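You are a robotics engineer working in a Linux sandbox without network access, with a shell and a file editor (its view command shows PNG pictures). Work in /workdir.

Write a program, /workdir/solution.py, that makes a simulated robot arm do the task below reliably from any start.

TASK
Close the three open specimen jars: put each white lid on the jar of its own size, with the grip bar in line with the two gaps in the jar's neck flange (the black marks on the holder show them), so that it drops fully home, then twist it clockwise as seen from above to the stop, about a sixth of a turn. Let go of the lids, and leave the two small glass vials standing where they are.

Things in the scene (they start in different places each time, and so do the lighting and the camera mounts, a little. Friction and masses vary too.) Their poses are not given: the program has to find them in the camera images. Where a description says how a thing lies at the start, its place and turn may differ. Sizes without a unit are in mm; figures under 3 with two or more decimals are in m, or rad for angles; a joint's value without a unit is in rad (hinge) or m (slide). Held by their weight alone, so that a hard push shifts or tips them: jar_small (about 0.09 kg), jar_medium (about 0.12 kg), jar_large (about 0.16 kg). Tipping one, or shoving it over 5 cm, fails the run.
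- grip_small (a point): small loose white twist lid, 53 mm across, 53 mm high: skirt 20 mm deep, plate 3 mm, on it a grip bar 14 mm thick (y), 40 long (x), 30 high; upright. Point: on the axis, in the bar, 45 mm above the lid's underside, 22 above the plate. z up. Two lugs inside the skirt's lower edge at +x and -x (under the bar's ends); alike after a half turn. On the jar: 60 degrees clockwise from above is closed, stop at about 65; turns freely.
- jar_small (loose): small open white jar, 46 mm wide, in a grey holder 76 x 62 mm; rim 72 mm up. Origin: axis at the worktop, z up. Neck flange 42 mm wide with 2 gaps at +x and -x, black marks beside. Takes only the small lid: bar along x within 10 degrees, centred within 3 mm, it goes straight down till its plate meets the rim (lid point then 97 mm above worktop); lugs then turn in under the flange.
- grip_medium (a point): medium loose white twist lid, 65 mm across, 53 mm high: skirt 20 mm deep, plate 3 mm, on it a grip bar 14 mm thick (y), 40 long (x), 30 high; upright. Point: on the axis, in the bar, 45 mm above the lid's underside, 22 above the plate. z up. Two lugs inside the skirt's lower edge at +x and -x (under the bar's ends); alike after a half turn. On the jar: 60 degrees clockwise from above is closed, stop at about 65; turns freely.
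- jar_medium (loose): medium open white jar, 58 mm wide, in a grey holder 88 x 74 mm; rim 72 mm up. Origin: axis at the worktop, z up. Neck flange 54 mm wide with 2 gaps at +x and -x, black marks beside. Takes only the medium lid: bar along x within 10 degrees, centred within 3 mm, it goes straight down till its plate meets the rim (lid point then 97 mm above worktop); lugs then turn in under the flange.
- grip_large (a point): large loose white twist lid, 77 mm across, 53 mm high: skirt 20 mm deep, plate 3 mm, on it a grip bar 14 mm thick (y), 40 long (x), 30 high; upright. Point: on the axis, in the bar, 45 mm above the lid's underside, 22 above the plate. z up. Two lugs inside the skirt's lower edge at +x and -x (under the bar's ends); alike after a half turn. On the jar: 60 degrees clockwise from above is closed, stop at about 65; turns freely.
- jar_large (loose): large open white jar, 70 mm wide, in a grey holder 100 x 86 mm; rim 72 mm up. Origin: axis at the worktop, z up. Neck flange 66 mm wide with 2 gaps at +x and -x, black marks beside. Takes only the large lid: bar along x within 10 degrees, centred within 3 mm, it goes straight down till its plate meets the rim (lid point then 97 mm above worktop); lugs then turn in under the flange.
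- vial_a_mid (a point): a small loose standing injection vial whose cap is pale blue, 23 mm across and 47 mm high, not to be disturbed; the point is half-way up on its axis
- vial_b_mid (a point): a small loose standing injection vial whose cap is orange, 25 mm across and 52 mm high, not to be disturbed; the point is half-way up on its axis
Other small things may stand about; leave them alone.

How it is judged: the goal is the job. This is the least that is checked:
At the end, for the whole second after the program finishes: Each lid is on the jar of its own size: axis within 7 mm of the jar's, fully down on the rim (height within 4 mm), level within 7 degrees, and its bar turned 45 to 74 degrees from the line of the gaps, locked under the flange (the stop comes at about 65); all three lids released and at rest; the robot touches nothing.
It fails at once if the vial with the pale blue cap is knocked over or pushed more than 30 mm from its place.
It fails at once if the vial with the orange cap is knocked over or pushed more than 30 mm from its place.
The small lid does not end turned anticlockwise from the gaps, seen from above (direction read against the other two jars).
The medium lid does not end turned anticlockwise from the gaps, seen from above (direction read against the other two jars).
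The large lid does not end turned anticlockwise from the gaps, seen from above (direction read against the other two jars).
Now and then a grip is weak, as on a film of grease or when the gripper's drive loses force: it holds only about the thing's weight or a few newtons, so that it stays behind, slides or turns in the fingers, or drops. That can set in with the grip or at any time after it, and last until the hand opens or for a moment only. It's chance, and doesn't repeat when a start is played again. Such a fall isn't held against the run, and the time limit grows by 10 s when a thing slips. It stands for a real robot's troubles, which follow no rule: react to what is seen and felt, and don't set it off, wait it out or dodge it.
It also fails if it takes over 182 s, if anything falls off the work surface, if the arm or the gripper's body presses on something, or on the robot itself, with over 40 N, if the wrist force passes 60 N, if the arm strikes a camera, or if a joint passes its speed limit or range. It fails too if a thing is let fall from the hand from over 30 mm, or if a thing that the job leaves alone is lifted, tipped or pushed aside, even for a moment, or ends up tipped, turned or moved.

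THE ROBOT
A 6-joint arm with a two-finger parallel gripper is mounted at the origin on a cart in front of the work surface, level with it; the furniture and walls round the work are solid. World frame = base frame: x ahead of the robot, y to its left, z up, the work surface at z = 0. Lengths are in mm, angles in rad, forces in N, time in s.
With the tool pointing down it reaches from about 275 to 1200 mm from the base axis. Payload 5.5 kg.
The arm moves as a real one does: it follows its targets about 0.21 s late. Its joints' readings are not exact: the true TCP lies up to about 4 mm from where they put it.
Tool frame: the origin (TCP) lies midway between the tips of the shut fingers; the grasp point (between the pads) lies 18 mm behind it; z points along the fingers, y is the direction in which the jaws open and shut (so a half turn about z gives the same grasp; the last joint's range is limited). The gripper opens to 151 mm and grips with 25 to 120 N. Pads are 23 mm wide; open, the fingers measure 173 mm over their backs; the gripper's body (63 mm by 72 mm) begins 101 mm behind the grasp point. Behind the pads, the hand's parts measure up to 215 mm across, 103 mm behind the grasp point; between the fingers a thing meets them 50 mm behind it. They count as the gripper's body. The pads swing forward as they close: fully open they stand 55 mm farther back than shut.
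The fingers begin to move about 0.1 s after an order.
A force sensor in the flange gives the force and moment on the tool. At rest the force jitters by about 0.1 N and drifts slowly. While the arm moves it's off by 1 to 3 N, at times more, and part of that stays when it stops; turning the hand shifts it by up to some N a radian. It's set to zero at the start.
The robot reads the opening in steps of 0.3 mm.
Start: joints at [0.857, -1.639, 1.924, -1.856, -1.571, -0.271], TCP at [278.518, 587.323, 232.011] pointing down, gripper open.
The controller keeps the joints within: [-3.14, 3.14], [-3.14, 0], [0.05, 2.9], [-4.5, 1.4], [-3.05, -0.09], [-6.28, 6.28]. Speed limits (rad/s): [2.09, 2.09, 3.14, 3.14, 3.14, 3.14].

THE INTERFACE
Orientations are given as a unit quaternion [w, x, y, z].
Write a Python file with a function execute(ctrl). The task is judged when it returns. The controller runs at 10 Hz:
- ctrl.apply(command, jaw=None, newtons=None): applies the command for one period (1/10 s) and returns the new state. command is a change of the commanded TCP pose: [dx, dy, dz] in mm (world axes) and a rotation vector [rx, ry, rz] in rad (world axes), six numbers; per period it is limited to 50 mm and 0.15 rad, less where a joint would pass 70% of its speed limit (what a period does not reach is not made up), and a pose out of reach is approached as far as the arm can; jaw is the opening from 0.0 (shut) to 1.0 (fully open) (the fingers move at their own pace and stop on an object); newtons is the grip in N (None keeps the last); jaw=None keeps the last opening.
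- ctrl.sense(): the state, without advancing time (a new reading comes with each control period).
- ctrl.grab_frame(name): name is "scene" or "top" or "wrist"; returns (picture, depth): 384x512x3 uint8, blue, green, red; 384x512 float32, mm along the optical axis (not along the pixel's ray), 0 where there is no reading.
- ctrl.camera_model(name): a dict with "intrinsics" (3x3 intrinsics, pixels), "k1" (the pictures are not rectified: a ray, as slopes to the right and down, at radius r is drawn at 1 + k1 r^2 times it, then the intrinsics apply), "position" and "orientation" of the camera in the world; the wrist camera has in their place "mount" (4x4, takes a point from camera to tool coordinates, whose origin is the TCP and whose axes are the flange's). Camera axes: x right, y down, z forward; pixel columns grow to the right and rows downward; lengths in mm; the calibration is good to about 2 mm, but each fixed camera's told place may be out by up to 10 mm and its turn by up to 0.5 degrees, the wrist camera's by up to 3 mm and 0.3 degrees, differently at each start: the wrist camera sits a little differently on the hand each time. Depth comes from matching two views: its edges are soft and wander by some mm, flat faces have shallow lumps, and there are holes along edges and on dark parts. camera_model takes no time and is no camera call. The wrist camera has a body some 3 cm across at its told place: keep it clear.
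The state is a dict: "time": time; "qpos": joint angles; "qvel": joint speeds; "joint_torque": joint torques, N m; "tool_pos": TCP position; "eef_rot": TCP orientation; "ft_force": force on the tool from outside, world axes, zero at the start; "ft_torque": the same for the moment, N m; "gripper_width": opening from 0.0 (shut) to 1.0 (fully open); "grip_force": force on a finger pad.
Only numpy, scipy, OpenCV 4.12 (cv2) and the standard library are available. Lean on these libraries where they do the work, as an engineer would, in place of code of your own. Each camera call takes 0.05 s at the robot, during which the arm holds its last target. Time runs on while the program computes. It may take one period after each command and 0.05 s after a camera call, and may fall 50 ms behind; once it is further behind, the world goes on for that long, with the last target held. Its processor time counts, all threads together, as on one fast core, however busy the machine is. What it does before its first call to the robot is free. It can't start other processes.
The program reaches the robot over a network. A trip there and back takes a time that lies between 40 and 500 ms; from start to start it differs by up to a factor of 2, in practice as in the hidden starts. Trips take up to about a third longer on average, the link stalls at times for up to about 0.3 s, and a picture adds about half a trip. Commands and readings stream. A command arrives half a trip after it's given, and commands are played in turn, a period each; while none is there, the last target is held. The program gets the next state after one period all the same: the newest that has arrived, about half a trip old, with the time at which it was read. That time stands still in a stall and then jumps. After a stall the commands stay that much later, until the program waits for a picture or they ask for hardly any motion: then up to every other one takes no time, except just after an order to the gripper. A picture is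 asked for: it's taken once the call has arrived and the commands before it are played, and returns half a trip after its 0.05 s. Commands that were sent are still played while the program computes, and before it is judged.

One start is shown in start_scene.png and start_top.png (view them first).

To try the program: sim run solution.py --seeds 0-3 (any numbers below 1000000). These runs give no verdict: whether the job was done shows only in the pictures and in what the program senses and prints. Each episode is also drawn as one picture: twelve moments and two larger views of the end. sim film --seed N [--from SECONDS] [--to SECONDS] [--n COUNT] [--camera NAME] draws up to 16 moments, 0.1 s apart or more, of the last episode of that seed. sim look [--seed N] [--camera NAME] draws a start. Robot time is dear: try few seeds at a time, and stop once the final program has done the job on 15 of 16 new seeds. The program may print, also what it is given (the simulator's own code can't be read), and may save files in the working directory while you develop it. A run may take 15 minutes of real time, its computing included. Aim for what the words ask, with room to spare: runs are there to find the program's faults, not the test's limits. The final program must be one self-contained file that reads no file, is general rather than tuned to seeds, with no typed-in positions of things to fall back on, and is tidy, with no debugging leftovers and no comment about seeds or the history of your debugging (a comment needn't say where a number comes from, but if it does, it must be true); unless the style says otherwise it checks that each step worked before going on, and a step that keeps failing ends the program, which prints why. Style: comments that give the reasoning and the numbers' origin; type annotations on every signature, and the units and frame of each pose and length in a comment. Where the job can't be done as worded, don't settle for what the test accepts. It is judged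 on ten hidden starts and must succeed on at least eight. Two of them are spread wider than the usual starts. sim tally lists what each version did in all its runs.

View /workdir/start_scene.png

View /workdir/start_top.png

```bash
cd /workdir; ls -la; sim --help; sim run --help; sim film --help; sim look --help; nproc; python3 -c "import cv2, scipy, matplotlib; print(cv2.__version__)"
```

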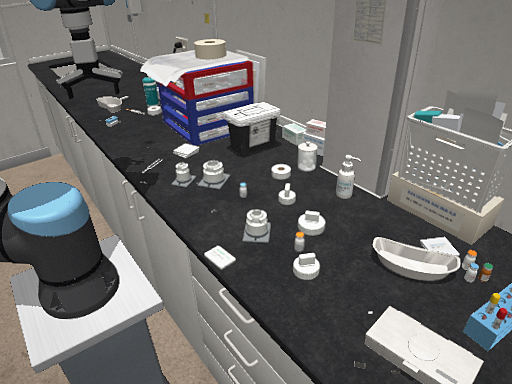

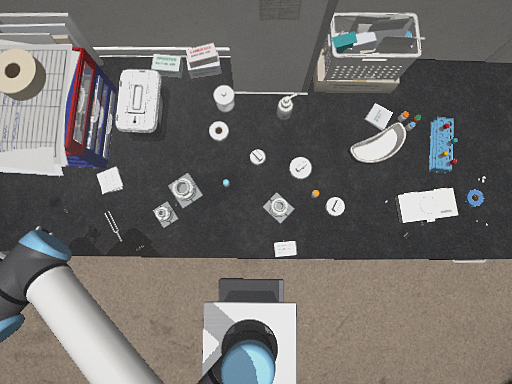

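```text
total 700
drwxr-xr-x  3 agent agent   4096 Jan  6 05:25 .
drwxr-xr-x 23 root  root    4096 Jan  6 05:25 ..
drwxr-xr-x  2 agent agent   4096 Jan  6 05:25 pics
-rw-r--r--  1 agent agent 346296 Jan  1  1970 start_scene.png
-rw-r--r--  1 agent agent 356170 Jan  1  1970 start_top.png
usage: sim [-h] {run,look,film,tally} ...

positional arguments:
  {run,look,film,tally}

options:
  -h, --help            show this help message and exit
usage: sim run [-h] [--seeds SEEDS] [--film] program

positional arguments:
  program

options:
  -h, --help     show this help message and exit
  --seeds SEEDS
  --film
usage: sim film [-h] [--seed SEED] [--from START] [--to STOP] [--n N]
                [--camera CAMERA]

options:
  -h, --help       show this help message and exit
  --seed SEED
  --from START
  --to STOP
  --n N
  --camera CAMERA
usage: sim look [-h] [--seed SEED] [--camera CAMERA]

options:
  -h, --help       show this help message and exit
  --seed SEED
  --camera CAMERA
4
Traceback (most recent call last):
  File "<string>", line 1, in <module>
    import cv2, scipy, matplotlib; print(cv2.__version__)
    ^^^^^^^^^^^^^^^^^^^^^^^^^^^^^
ModuleNotFoundError: No module named 'matplotlib'
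```

```bash
cd /workdir; for s in 1 2 3 4 5 6; do sim look --seed $s --camera top; done; sim look --seed 1 --camera wrist; ls pics; sim tally
```

```text
picture: /workdir/pics/look_1.png
picture: /workdir/pics/look_2.png
picture: /workdir/pics/look_3.png
picture: /workdir/pics/look_4.png
picture: /workdir/pics/look_5.png
picture: /workdir/pics/look_6.png
picture: /workdir/pics/look_7.png
look_1.png
look_2.png
look_3.png
look_4.png
look_5.png
look_6.png
look_7.png
no runs yet
```

```bash
cd /workdir; python3 -c "
import cv2,numpy as np
im=[cv2.imread(f'pics/look_{i}.png') for i in range(1,8)]
print([i.shape for i in im])
cv2.imwrite('m.png',np.vstack([np.hstack(im[0:3]),np.hstack(im[3:6])]))"
```

View /workdir/m.png

View /workdir/pics/look_7.png

```text
[(384, 512, 3), (384, 512, 3), (384, 512, 3), (384, 512, 3), (384, 512, 3), (384, 512, 3), (384, 512, 3)]
```

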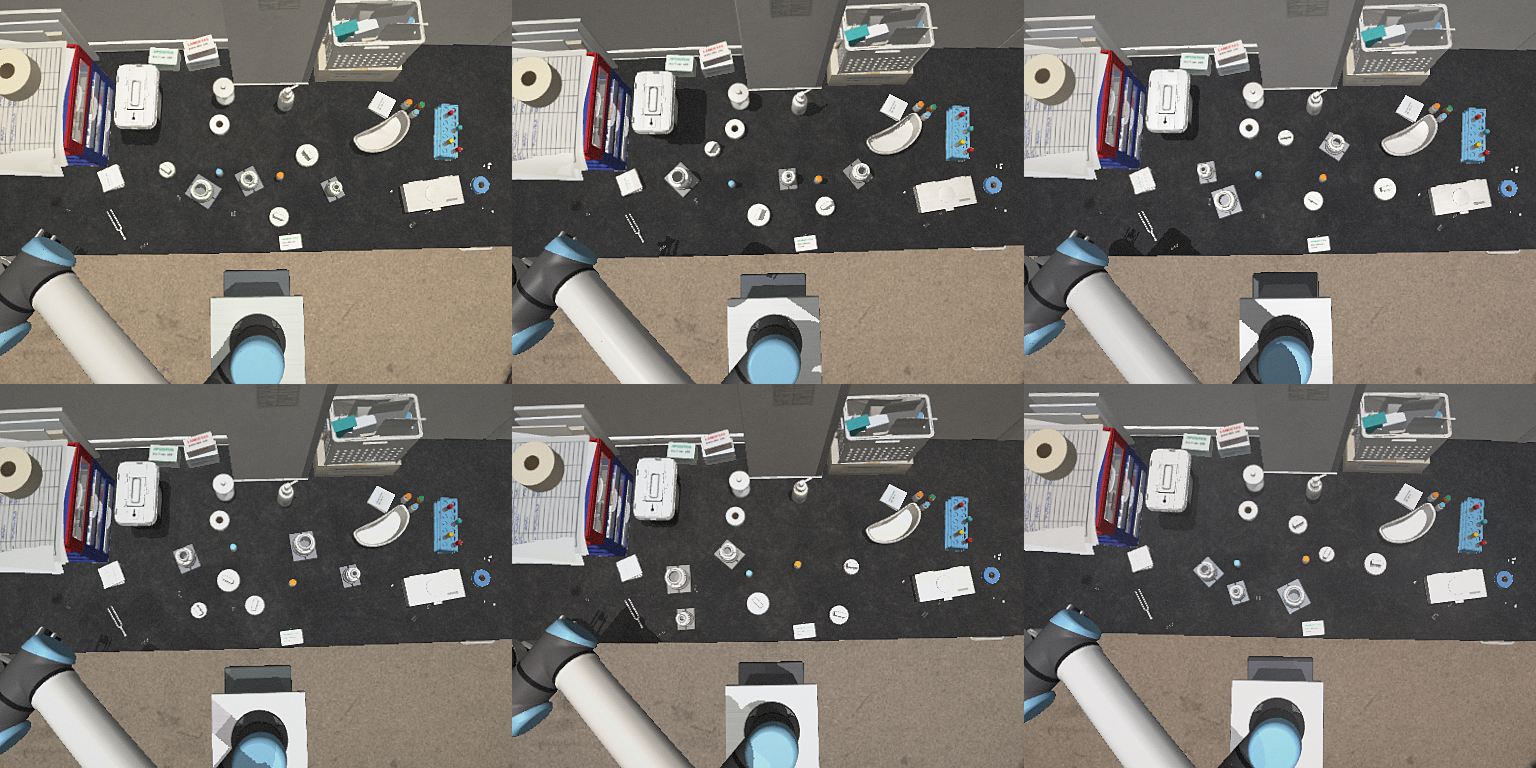

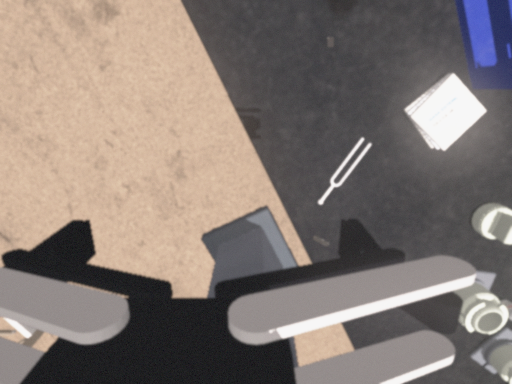

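```bash
cd /workdir; mkdir -p d; cat > p0.py <<'E'
import numpy as np, pickle
def execute(ctrl):
    s=ctrl.sense(); print(s)
    out={}
    for n in ("top","scene","wrist"):
        m=ctrl.camera_model(n); print(n,m)
        out[n]=(ctrl.grab_frame(n),m); print(ctrl.sense()['time'])
    out['s']=s
    for i in range(15):
        s=ctrl.apply([0,0,10 if i<5 else 0,0,0,0],jaw=0.3); print(s['time'],s['tool_pos'],s['gripper_width'])
    out['w2']=ctrl.grab_frame('wrist')
    pickle.dump(out,open('/workdir/d/p0.pkl','wb'))
E
sim run p0.py --seeds 1
```

```text
seed 1: ran (4.83 s)
  peaks (forces smoothed over 0.04 s; joint_speed as a share of its limit): {'wrist_N': 0.71, 'joint_speed': 0.06}
  printed:
    {'time': 0.0, 'qpos': array([ 0.85700027, -1.63869916,  1.92420033, -1.85630127, -1.57080045,
           -0.27099918]), 'qvel': array([-0.00024504,  0.00029613, -0.00114439,  0.0001581 ,  0.00066595,
            0.00070046]), 'joint_torque': array([ 8.99499350e-03, -4.05238866e+01, -4.71586146e+01, -4.52254220e+00,
           -3.64854974e-03,  8.18550666e-03]), 'tool_pos': array([278.51824325, 587.32346201, 232.01027278]), 'eef_rot': array([1.42886240e-06, 8.45123742e-01, 5.34570725e-01, 2.39585134e-06]), 'ft_force': array([0., 0., 0.]), 'ft_torque': array([0.00882684, 0.00588422, 0.00332605]), 'grip_force': 0.0, 'gripper_width': 0.999920424403183}
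    top {'intrinsics': array([[390.4648238 ,   0.        , 258.77627725],
           [  0.        , 390.4648238 , 190.65957989],
           [  0.        ,   0.        ,   1.        ]]), 'k1': -0.06368287187953493, 'position': array([ 356.86346864,    2.17303447, 1355.55656176]), 'orientation': array([ 0.03790716, -0.69930902,  0.71269365, -0.03997141])}
    0.3417
    scene {'intrinsics': array([[369.27959747,   0.        , 254.97948009],
           [  0.        , 369.27959747, 194.1221006 ],
           [  0.        ,   0.        ,   1.        ]]), 'k1': -0.08326880189691864, 'position': array([ -16.97910746, -776.61380619,  664.37724794]), 'orientation': array([-0.45907816,  0.83295163, -0.27136766,  0.14764291])}
    0.8167
    wrist {'intrinsics': array([[304.13954839,   0.        , 255.29897717],
           [  0.        , 304.13954839, 189.22182116],
           [  0.        ,   0.        ,   1.        ]]), 'k1': -0.007750872350165176, 'mount': array([[ 6.38795280e-04, -9.49421466e-01, -3.14003937e-01,
             8.50244412e+01],
           [ 9.99999726e-01,  7.23727144e-04, -1.53905652e-04,
             2.12495462e+01],
           [ 3.73374502e-04, -3.14003752e-01,  9.49421668e-01,
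            -2.21772150e+02],
           [ 0.00000000e+00,  0.00000000e+00,  0.00000000e+00,
             1.00000000e+00]])}
    1.3417
    1.4333 [278.51725488 587.32291402 232.01045743] 0.999920424403183
    1.525 [278.51772105 587.3225729  232.00937805] 0.999920424403183
    1.6333 [278.51806839 587.32509968 232.01254664] 0.999920424403183
    1.7083 [278.51078143 587.31402633 232.05472782] 0.999920424403183
    1.8417 [278.42477243 587.20728391 235.67946468] 0.9524933687002652
    1.925 [278.46853139 587.26054781 241.03894267] 0.8833289124668435
    2.0417 [278.55080126 587.35776255 250.73497563] 0.7588328912466844
    2.1417 [278.59520649 587.41203471 260.02253459] 0.6284084880636605
    2.2083 [278.61998936 587.44054762 266.40403125] 0.5434350132625995
    2.2917 [278.69905093 587.53681682 273.1448281 ] 0.45450928381962863
    2.4417 [278.63414288 587.46170473 279.21419608] 0.3043236074270557
    2.5417 [278.57920142 587.39618755 280.75427231] 0.3003713527851459
    2.6417 [278.56754227 587.37908466 281.45943286] 0.3003713527851459
    2.7417 [278.53300143 587.3402668  281.76456388] 0.3003713527851459
    2.8417 [278.5247563  587.33015224 281.90223421] 0.3003713527851459
seed 1 drawn, picture: /workdir/pics/film_1_1.png
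1 run
```

```bash
cd /workdir; cat > v0.py <<'E'
import pickle,numpy as np,cv2
from scipy.spatial.transform import Rotation as R
o=pickle.load(open('d/p0.pkl','rb'))
(im,d),m=o['top']
K=m['intrinsics'];k1=m['k1']
u,v=np.meshgrid(np.arange(512),np.arange(384))
x=(u-K[0,2])/K[0,0];y=(v-K[1,2])/K[1,1]
a,b=x.copy(),y.copy()
for i in range(10):
    f=1+k1*(a*a+b*b);a=x/f;b=y/f
P=np.dstack([a*d,b*d,d])@R.from_quat(np.roll(m['orientation'],-1)).as_matrix().T+m['position']
h=P[...,2]
hv=cv2.applyColorMap(np.clip((h+20)*2,0,255).astype(np.uint8),cv2.COLORMAP_JET);hv[d==0]=0
c=lambda i:cv2.resize(i[70:260,110:400],None,fx=3,fy=3,interpolation=cv2.INTER_NEAREST)
top=np.hstack([c(im),c(hv)])
wi,wd=o['w2']
wv=cv2.applyColorMap(np.clip((wd-100)/2,0,255).astype(np.uint8),cv2.COLORMAP_JET);wv[wd==0]=0
w=cv2.resize(np.hstack([wi,wv]),(top.shape[1],int(384*top.shape[1]/1024)))
cv2.imwrite('m.png',np.vstack([top,w]))
for p in [(167,170),(334,188),(279,216),(307,155),(219,124),(224,92),(287,98),(137,100),(110,178),(290,242),(380,135),(260,85),(250,130),(200,230),(350,230)]: print(p,P[p[1],p[0]].round(1))
print(h[120:130,245:255].round(1))
E
python3 v0.py
```

View /workdir/m.png

```text
(167, 170) [579.8 310.1  37.4]
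(334, 188) [ 506.4 -258.6   42.6]
(279, 216) [415.3 -69.6  38.5]
(307, 155) [ 624.6 -172.3   28.8]
(219, 124) [749.6 134.4  -3. ]
(224, 92) [839.3 109.2  74.7]
(287, 98) [ 808.3 -103.7   90.7]
(137, 100) [787.3 380.3 160.7]
(110, 178) [560.6 519.    7.7]
(290, 242) [ 326.7 -107.6   -1.1]
(380, 135) [ 702.1 -444.9  -12.6]
(260, 85) [898.6 -15.2 -18.6]
(250, 130) [727.8  24.1 -11.9]
(200, 230) [373.8 203.7  -6.4]
(350, 230) [ 363.6 -319.8  -11.3]
[[-13.4 -10.2  -8.4  -9.9  -8.  -15.7  -9.6 -13.4 -14.3 -12.4]
 [ -8.9  -9.9  -8.2 -11.8 -12.2 -11.2 -11.7 -11.1 -13.7 -10.1]
 [-11.8 -12.3 -14.3 -14.5 -11.5 -14.4 -15.6 -15.  -15.4 -10.3]
 [-15.8 -13.5 -11.4 -17.4 -11.3 -10.4 -10.4  -9.2  -8.2 -12.9]
 [-12.8  -7.4 -19.3 -11.9 -16.1 -13.7 -14.6 -11.4 -11.6 -16.4]
 [-16.5 -16.1  -9.2 -14.7 -16.1 -12.9 -12.4  -8.9 -12.5  -7.8]
 [-12.7 -10.1 -14.1 -13.7 -15.8 -16.7  -9.9 -13.1 -12.4 -17.5]
 [-12.  -13.8 -14.3 -14.6  -7.6 -12.  -11.1 -11.3 -12.9  -9.1]
 [-12.8 -17.5 -13.9 -13.4 -10.4 -13.3 -12.9 -11.8  -6.4 -10.6]
 [-10.3 -17.5 -12.7 -14.1 -13.5 -11.2  -9.6 -14.3 -10.7 -12.3]]
```

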